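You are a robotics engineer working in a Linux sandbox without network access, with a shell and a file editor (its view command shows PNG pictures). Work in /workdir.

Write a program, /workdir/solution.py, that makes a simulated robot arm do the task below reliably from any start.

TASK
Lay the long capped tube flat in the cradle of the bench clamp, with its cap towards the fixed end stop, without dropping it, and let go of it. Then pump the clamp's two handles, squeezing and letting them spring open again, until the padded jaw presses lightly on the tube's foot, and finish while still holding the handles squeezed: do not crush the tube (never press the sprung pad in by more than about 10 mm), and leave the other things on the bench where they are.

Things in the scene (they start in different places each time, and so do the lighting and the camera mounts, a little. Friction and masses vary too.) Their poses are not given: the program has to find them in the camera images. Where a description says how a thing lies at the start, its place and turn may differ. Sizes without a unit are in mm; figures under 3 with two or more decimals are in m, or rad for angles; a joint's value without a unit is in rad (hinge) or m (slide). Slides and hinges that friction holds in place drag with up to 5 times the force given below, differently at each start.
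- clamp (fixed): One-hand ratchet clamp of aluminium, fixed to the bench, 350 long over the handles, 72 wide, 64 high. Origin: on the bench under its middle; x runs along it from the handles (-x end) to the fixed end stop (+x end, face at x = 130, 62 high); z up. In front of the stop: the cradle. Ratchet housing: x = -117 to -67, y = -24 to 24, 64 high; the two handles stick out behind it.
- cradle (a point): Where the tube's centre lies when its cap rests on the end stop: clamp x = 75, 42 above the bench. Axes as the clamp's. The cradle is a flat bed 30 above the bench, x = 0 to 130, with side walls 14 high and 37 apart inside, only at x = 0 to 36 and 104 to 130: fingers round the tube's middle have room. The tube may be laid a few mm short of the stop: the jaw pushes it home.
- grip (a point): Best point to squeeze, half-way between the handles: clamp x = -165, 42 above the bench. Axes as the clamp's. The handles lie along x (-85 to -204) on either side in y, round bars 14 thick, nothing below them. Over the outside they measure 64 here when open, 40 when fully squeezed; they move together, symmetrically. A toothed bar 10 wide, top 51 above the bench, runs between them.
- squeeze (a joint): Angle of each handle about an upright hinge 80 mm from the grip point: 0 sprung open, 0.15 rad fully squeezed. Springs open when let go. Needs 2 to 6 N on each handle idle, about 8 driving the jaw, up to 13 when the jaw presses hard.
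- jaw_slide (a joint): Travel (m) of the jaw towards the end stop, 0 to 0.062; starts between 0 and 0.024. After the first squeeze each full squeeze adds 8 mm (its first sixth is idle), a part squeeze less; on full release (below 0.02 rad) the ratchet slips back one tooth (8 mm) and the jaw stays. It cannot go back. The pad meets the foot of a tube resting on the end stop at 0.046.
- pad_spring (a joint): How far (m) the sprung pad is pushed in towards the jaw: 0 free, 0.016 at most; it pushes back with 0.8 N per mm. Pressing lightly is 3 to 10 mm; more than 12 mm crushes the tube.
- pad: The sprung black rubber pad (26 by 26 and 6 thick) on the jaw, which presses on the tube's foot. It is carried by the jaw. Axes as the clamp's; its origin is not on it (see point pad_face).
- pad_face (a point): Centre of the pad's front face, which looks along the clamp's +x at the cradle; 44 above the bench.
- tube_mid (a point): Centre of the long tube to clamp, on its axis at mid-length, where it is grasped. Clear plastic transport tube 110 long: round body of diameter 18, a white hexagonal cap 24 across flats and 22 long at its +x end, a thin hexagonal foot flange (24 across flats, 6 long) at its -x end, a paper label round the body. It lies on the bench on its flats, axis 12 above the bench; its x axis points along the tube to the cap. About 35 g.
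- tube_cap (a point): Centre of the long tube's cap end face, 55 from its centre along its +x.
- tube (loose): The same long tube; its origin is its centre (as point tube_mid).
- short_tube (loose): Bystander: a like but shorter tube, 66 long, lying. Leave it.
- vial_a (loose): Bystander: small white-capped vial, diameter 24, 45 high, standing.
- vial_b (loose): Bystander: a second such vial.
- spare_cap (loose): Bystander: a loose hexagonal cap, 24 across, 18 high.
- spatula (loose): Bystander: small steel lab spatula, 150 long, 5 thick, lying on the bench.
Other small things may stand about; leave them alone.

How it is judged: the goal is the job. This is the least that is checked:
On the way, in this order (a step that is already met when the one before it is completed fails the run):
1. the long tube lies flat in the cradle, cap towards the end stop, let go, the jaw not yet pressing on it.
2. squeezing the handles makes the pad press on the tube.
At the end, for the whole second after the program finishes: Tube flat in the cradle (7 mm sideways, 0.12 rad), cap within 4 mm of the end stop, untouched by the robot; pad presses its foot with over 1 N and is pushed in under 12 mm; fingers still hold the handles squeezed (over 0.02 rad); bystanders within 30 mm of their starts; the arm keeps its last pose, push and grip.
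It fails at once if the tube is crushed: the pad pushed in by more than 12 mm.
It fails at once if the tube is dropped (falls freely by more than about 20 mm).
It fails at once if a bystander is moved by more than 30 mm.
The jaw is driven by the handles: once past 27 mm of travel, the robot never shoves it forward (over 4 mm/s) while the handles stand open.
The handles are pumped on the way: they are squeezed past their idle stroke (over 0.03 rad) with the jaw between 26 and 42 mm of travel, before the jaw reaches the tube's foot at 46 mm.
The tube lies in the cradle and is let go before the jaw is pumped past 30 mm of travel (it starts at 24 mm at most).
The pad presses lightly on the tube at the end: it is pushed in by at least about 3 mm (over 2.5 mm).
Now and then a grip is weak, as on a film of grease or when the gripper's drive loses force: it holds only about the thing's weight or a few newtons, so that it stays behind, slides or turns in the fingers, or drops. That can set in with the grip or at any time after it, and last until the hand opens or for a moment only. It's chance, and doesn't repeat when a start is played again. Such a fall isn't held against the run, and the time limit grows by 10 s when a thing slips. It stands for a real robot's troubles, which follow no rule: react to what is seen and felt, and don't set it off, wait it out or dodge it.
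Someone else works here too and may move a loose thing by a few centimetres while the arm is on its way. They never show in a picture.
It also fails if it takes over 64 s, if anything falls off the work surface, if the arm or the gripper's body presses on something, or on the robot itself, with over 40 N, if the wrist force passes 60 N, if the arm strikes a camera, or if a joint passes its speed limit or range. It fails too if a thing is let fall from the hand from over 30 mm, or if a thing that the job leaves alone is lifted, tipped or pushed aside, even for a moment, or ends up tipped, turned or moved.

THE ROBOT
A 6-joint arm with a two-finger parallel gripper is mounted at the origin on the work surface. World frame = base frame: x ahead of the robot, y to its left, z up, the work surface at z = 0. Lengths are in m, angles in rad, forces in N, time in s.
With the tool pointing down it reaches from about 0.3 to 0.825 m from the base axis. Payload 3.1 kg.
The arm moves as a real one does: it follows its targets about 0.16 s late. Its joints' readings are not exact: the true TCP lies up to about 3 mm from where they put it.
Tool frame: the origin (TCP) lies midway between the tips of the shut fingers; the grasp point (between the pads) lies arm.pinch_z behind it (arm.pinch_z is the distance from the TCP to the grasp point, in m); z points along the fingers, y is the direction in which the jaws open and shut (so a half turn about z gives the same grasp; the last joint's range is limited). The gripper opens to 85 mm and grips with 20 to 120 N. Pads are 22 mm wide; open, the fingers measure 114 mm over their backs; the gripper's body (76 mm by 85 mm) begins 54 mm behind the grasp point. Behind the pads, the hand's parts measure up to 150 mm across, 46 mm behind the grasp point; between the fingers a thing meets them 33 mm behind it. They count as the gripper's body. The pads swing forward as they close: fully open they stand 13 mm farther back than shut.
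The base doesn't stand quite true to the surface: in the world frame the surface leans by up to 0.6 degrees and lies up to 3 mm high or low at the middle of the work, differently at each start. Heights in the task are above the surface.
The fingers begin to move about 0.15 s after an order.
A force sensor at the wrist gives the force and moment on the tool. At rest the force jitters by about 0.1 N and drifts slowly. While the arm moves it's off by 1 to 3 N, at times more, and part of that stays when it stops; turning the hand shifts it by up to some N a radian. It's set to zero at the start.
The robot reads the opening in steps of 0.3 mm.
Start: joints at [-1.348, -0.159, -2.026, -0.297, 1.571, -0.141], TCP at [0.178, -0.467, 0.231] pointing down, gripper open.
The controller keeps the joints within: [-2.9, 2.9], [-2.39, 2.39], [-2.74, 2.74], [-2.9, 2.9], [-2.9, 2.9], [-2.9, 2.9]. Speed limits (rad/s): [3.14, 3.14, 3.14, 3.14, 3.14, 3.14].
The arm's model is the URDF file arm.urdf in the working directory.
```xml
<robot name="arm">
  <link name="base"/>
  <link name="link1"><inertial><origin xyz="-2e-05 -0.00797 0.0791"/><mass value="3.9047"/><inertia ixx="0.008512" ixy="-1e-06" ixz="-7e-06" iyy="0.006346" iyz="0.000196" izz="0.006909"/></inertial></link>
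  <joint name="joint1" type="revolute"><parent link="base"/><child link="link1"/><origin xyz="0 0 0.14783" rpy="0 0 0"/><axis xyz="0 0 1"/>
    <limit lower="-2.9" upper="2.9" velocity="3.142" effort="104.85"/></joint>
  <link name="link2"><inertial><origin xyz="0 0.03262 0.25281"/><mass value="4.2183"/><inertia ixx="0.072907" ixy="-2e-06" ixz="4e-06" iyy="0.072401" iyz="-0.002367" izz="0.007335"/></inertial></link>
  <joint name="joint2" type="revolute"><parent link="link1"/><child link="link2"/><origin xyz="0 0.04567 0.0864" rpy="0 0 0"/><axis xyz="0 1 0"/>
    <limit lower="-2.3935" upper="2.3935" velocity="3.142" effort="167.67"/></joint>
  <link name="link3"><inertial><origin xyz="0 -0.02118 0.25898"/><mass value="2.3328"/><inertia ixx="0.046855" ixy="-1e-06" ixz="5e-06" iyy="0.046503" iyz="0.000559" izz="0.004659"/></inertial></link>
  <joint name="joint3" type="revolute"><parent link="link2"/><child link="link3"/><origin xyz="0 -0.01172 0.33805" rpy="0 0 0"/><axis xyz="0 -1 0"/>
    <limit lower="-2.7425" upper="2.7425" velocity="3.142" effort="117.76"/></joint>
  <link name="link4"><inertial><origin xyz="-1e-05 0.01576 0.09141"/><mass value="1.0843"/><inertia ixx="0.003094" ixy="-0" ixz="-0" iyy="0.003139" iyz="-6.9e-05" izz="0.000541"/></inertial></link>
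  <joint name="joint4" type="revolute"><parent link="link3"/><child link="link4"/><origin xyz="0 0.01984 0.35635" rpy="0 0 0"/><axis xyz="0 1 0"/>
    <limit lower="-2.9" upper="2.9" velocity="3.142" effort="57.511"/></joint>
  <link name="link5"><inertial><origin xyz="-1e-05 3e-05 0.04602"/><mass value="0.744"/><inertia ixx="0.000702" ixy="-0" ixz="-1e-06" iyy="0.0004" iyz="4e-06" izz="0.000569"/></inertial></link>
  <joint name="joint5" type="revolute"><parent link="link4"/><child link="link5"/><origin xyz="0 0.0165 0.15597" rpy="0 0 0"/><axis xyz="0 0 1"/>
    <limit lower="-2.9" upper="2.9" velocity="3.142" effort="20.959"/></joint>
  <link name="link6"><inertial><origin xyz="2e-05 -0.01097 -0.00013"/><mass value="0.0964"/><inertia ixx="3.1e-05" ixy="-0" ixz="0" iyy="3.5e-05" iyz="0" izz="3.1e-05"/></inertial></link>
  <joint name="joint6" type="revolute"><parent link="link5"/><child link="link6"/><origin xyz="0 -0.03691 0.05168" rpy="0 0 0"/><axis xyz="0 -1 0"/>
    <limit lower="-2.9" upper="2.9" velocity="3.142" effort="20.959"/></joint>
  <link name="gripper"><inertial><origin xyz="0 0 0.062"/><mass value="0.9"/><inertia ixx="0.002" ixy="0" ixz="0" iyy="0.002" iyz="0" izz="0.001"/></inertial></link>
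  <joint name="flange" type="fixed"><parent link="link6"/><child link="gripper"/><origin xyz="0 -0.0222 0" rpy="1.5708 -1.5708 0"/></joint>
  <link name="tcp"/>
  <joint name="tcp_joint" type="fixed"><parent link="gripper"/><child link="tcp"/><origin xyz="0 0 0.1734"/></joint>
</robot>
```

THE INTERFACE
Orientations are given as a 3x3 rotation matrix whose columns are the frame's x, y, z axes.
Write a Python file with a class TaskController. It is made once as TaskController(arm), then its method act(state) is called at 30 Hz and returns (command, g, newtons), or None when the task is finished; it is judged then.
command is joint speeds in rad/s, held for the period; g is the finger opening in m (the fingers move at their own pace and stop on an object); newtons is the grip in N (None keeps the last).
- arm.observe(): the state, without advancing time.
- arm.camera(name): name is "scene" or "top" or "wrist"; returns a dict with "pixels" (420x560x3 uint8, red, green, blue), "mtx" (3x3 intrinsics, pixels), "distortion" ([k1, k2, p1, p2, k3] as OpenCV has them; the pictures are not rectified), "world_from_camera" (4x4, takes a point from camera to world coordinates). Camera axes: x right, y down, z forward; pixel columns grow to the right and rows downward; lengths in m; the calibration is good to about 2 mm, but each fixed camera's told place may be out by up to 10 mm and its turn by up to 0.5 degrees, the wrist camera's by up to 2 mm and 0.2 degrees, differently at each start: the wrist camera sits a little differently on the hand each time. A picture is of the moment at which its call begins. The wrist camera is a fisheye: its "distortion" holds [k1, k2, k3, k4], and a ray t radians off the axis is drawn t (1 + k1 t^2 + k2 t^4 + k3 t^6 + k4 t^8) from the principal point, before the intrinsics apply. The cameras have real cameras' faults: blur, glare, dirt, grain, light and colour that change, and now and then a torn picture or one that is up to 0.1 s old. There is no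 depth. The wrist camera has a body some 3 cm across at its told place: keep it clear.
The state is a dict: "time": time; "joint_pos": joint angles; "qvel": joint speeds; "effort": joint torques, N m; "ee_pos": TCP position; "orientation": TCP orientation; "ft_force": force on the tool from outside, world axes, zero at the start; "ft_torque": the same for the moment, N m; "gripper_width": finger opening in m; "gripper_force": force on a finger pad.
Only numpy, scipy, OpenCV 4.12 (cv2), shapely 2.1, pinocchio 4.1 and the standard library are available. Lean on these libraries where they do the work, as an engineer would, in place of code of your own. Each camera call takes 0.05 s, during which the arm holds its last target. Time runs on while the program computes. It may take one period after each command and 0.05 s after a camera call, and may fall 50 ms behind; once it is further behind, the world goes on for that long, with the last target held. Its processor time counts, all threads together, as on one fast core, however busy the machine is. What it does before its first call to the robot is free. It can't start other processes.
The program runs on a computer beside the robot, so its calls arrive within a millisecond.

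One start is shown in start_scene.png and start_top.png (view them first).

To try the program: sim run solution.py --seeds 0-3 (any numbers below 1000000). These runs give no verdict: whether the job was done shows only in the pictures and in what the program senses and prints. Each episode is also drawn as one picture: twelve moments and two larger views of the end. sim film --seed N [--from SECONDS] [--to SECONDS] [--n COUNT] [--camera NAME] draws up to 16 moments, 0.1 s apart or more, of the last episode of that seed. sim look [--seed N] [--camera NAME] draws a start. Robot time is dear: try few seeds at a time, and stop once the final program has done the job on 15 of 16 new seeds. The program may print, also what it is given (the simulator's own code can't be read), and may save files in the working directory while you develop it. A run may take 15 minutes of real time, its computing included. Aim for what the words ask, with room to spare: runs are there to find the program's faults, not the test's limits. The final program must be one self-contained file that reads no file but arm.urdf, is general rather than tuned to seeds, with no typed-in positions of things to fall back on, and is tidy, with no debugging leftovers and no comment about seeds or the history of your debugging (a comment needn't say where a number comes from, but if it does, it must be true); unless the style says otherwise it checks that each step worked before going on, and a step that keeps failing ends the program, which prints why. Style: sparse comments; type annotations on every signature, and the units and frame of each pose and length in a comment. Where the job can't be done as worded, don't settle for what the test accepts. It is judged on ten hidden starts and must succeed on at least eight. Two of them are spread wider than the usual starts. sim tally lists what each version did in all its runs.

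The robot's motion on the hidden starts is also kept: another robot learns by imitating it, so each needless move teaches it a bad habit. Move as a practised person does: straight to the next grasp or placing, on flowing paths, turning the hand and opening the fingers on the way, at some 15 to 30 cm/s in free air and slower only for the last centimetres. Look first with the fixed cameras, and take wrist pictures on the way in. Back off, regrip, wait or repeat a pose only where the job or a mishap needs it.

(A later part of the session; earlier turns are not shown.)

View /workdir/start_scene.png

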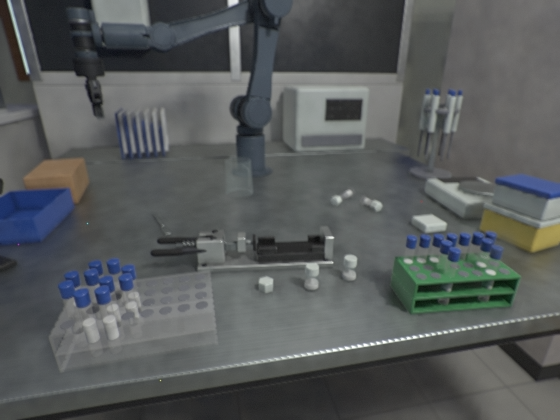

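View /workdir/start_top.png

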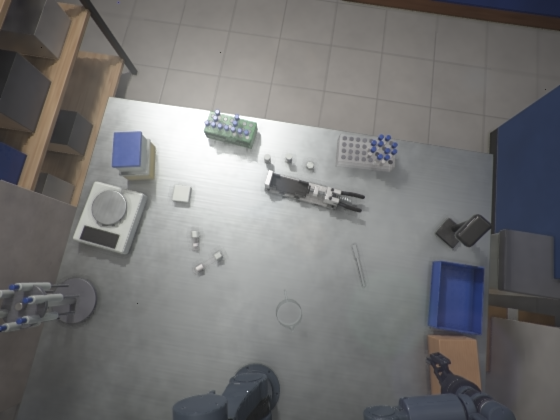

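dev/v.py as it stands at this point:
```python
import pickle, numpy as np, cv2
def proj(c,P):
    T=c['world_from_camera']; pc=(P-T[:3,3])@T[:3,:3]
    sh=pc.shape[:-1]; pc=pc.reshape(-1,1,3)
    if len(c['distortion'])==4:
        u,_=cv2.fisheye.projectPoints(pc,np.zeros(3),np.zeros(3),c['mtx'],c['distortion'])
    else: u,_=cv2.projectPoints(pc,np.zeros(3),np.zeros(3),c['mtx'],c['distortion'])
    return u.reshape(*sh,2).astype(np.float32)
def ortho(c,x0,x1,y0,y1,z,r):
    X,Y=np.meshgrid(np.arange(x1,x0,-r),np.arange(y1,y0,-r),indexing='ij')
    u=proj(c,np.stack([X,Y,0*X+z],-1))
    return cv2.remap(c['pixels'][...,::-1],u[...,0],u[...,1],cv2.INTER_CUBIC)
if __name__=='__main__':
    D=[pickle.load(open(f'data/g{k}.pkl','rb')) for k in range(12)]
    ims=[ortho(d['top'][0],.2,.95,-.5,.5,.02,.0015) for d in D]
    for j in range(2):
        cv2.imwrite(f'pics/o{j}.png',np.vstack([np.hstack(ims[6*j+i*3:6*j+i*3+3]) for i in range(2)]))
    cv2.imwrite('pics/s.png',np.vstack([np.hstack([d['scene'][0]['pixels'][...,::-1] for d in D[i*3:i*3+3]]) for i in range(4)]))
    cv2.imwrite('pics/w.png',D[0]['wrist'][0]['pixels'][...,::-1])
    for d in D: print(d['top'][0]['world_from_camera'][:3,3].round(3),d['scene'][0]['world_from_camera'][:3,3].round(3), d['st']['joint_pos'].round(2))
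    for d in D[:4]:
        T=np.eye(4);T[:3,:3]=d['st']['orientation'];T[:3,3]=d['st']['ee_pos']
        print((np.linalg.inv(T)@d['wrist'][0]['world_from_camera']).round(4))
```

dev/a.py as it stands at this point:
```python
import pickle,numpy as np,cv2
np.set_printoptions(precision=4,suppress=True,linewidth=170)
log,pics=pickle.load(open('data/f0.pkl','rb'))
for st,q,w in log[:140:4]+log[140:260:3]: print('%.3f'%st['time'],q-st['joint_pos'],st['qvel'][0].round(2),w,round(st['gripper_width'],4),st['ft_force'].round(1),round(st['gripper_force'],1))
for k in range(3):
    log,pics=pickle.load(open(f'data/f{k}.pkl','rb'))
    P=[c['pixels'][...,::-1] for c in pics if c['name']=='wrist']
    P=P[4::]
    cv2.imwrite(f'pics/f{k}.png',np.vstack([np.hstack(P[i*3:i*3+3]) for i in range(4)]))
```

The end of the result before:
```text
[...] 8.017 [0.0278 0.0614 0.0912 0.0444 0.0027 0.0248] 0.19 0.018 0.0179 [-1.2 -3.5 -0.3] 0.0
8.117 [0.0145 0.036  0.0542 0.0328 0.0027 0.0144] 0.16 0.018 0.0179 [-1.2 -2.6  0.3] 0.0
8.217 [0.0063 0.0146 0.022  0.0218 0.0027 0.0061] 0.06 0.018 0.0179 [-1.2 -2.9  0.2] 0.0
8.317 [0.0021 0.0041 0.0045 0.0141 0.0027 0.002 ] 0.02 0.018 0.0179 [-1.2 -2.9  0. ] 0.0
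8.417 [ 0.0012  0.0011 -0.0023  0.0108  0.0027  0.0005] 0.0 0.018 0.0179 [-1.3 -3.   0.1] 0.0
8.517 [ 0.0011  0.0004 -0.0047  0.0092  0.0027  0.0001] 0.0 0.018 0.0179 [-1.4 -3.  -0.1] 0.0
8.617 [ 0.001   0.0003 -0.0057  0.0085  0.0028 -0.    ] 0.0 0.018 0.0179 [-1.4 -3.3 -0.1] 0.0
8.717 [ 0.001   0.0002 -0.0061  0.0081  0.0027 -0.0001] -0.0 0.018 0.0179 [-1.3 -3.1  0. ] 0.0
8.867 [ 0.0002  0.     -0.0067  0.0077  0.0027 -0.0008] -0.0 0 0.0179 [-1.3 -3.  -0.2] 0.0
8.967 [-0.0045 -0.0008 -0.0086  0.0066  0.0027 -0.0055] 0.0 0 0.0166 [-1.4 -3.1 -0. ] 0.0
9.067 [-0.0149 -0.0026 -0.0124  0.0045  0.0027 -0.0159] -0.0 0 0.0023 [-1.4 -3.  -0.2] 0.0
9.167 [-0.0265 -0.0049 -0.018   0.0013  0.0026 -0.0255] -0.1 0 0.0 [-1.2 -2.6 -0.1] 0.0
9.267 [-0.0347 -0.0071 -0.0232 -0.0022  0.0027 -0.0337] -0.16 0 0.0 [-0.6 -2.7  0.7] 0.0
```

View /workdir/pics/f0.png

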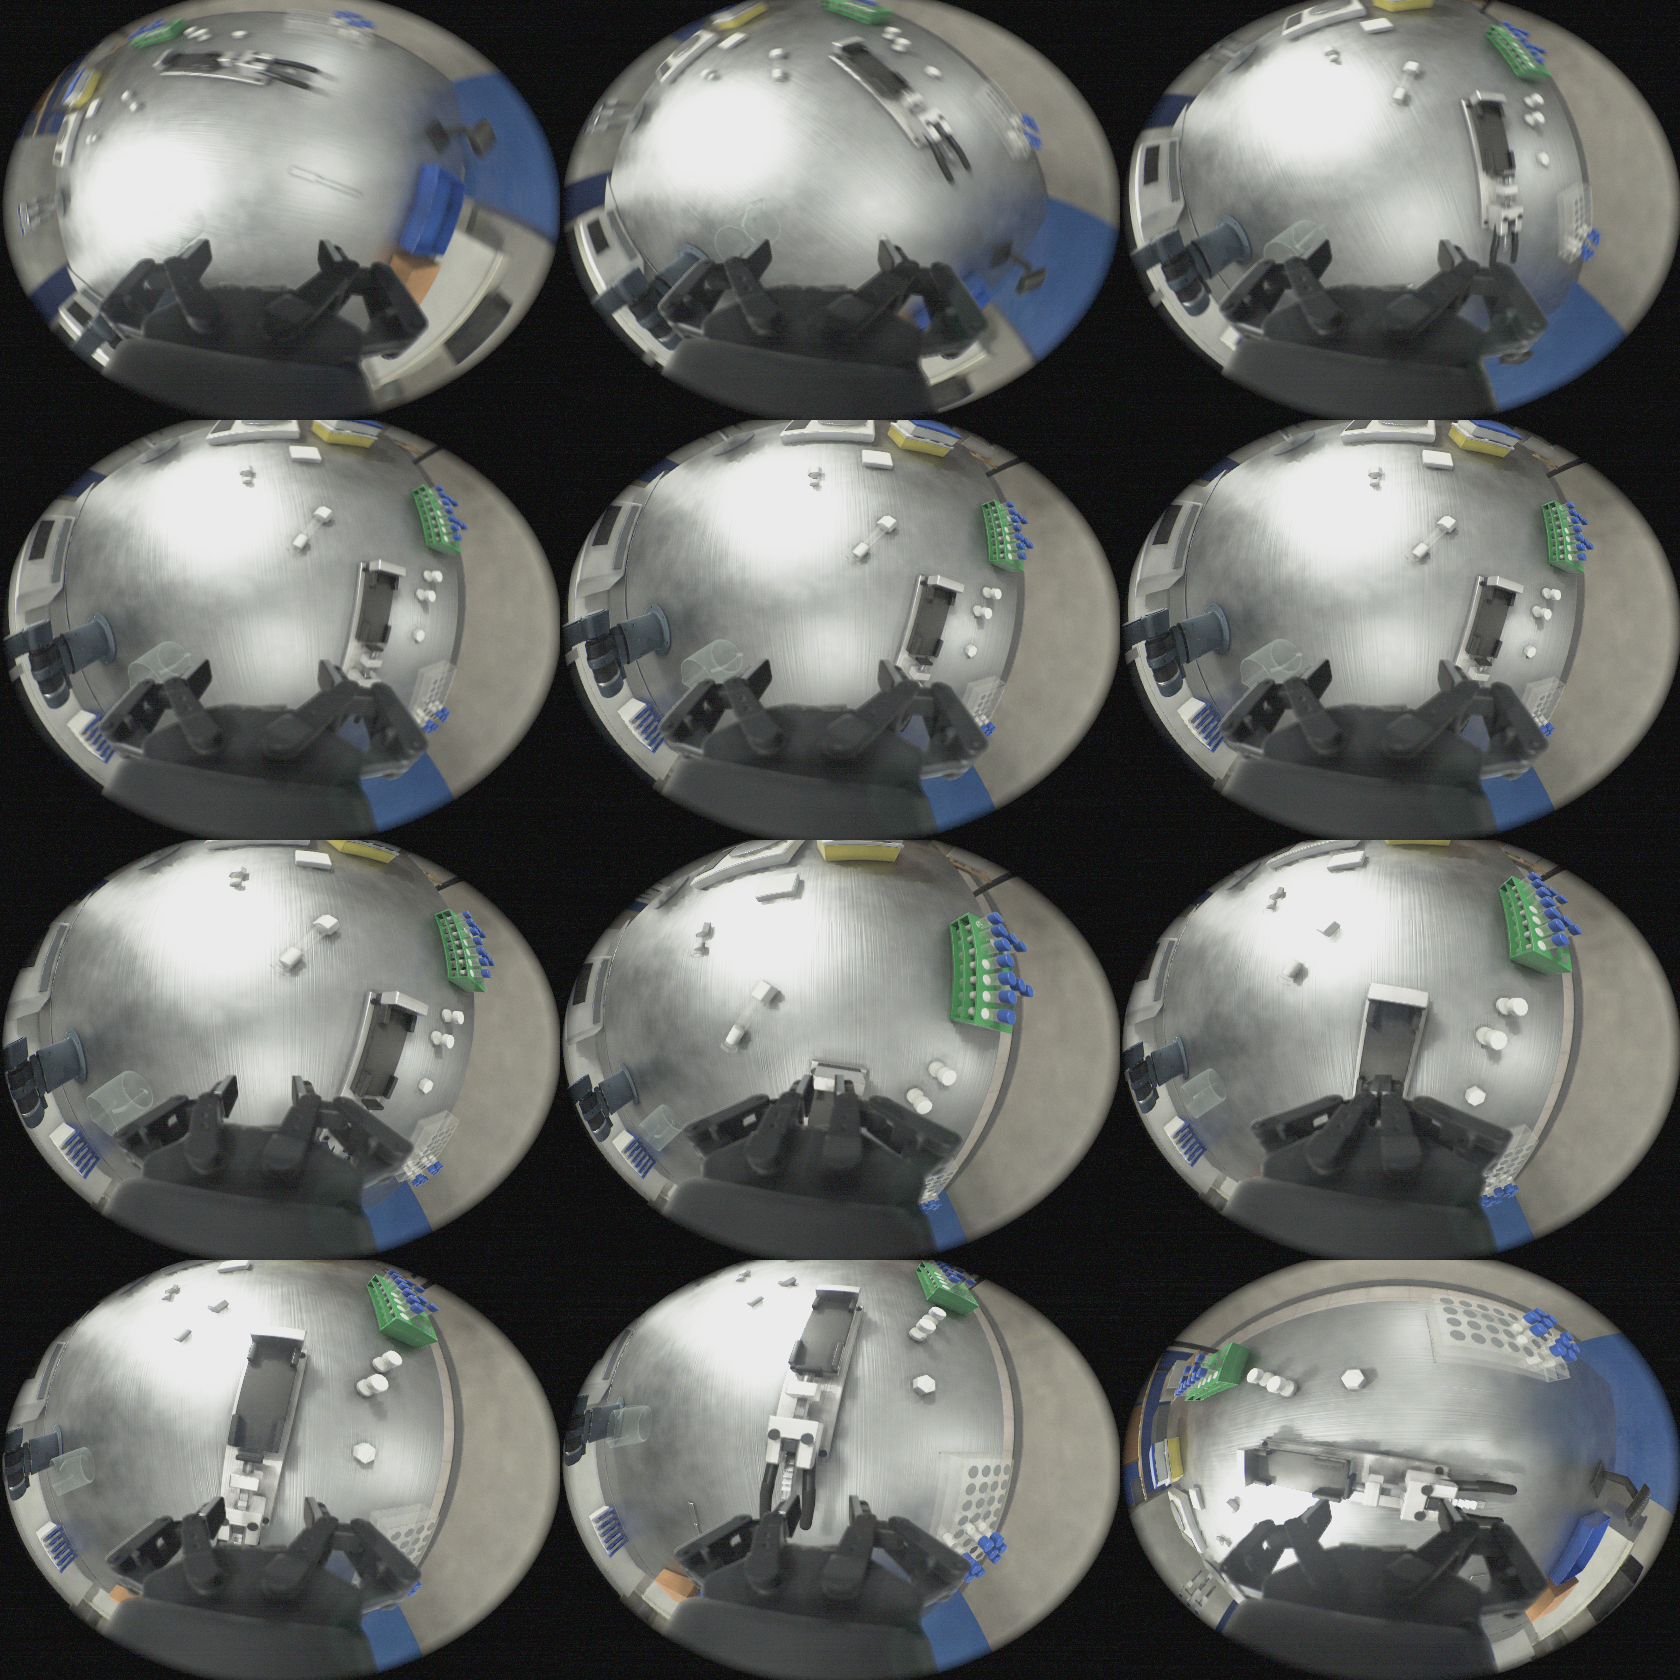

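```bash
cd /workdir; cat > dev/a.py <<'E'
import pickle,numpy as np,cv2,sys
sys.path.insert(0,'dev')
from v import *
np.set_printoptions(precision=4,suppress=True,linewidth=170)
log,pics=pickle.load(open('data/f0.pkl','rb'))
for (st,q,w),(s0,q0,_) in zip(log[46:72],log[45:]): print('%.3f'%st['time'],((q-q0)*30)[[0,5]],st['qvel'][[0,5]],st['ft_force'].round(1))
rows=[]
for k in range(3):
    log,pics=pickle.load(open(f'data/f{k}.pkl','rb'))
    print(log[0][0]['joint_pos'], log[150][1]-log[150][0]['joint_pos'],log[-1][1]-log[-1][0]['joint_pos'])
    W=[c for c in pics if c['name']=='wrist']
    rows.append(np.vstack([ortho(W[i],.58,.74,-.25,.22,.04,.0005) for i in (-3,-2)]))
cv2.imwrite('pics/a.png',np.hstack([np.vstack(rows[:2]),np.vstack([rows[2],rows[2]*0])]))
P=[]
for k in range(3):
    log,pics=pickle.load(open(f'data/f{k}.pkl','rb'))
    W=[c for c in pics if c['name']=='wrist']
    P.append(np.hstack([W[i]['pixels'][...,::-1] for i in (-6,-3,-2)]))
cv2.imwrite('pics/b.png',np.vstack(P))
E
python3 dev/a.py
```

View /workdir/pics/a.png

View /workdir/pics/b.png

View /workdir/pics/film_15_1.png

```text
1.833 [ 0.8584 -0.8727] [ 0.7868 -0.8073] [-1.4 -1.3  0.1]
1.867 [ 0.8582 -0.866 ] [ 0.8297 -0.8284] [-1.  -1.   0.1]
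1.900 [ 0.8549 -0.8591] [ 0.8268 -0.8441] [-1.4 -1.2 -0.1]
1.933 [ 0.8486 -0.8518] [ 0.8256 -0.8532] [-0.6 -0.8  0.2]
1.967 [ 0.8392 -0.8443] [ 0.8261 -0.8553] [-0.8 -2.4 -0.5]
2.050 [ 0.827  -0.8363] [ 0.8308 -0.6306] [-0.2 -1.2  0.5]
2.083 [ 0.812  -0.8279] [ 0.5986 -0.6147] [ 6.8 11.1 -0. ]
2.117 [ 0.7945 -0.8188] [ 0.5106 -0.6473] [-2.9 -2.2  1. ]
2.150 [ 0.7748 -0.8089] [ 0.5272 -0.6859] [-3.  -1.2 -0.4]
2.183 [ 0.753  -0.7982] [ 0.6414 -0.7219] [-4.4 -4.   0. ]
2.217 [ 0.7294 -0.7864] [ 0.7946 -0.751 ] [-2.9 -2.8  0.8]
2.250 [ 0.7042 -0.7733] [ 0.8026 -0.7654] [-1.5 -2.   1.1]
2.283 [ 0.6777 -0.759 ] [ 0.7924 -0.7754] [-1.  -0.8  0.9]
2.317 [ 0.6501 -0.7433] [ 0.7865 -0.7778] [-2.7 -0.5  1.1]
2.350 [ 0.6217 -0.726 ] [ 0.776  -0.7756] [-2.1 -1.7 -1.2]
2.433 [ 0.5926 -0.7072] [ 0.5358 -0.5668] [-1.2 -1.5 -0.9]
2.467 [ 0.5631 -0.6868] [ 0.4406 -0.5412] [-2.  -1.7 -0. ]
2.500 [ 0.5333 -0.6648] [ 0.4574 -0.5633] [-2.7 -2.8 -0.3]
2.533 [ 0.5034 -0.6412] [ 0.48   -0.5903] [-4.  -2.8  0.3]
2.567 [ 0.4736 -0.616 ] [ 0.5026 -0.6126] [-2.1 -3.1  0.5]
2.600 [ 0.4439 -0.5894] [ 0.5181 -0.6235] [-2.3 -3.6 -0.1]
2.633 [ 0.4145 -0.5614] [ 0.5145 -0.6249] [-1.9 -2.6 -0. ]
2.667 [ 0.3855 -0.5322] [ 0.5016 -0.6204] [-1.7 -2.5 -0.3]
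2.700 [ 0.357  -0.5019] [ 0.4852 -0.6075] [-1.7 -1.8 -0.8]
2.733 [ 0.3291 -0.4706] [ 0.4662 -0.5886] [-0.9 -1.8 -1.3]
2.817 [ 0.3018 -0.4385] [ 0.3717 -0.4109] [-0.7 -1.4 -0.3]
[-1.3472 -0.1585 -2.0329 -0.2893  1.5736 -0.141 ] [ 0.0017  0.0224 -0.0173 -0.0226  0.0028  0.0008] [ 0.0018 -0.0013 -0.0082  0.0063  0.0019  0.0005]
[-1.3509 -0.1585 -2.0329 -0.2893  1.5727 -0.141 ] [-0.0021  0.0224 -0.0173 -0.0226  0.0019  0.0008] [-0.0073 -0.0012 -0.0082  0.0063 -0.0001  0.0006]
[-1.3465 -0.1585 -2.0329 -0.2893  1.5737 -0.141 ] [ 0.0024  0.0223 -0.0173 -0.0226  0.0029  0.0009] [ 0.0023 -0.0013 -0.0083  0.0063  0.0021  0.0006]
```

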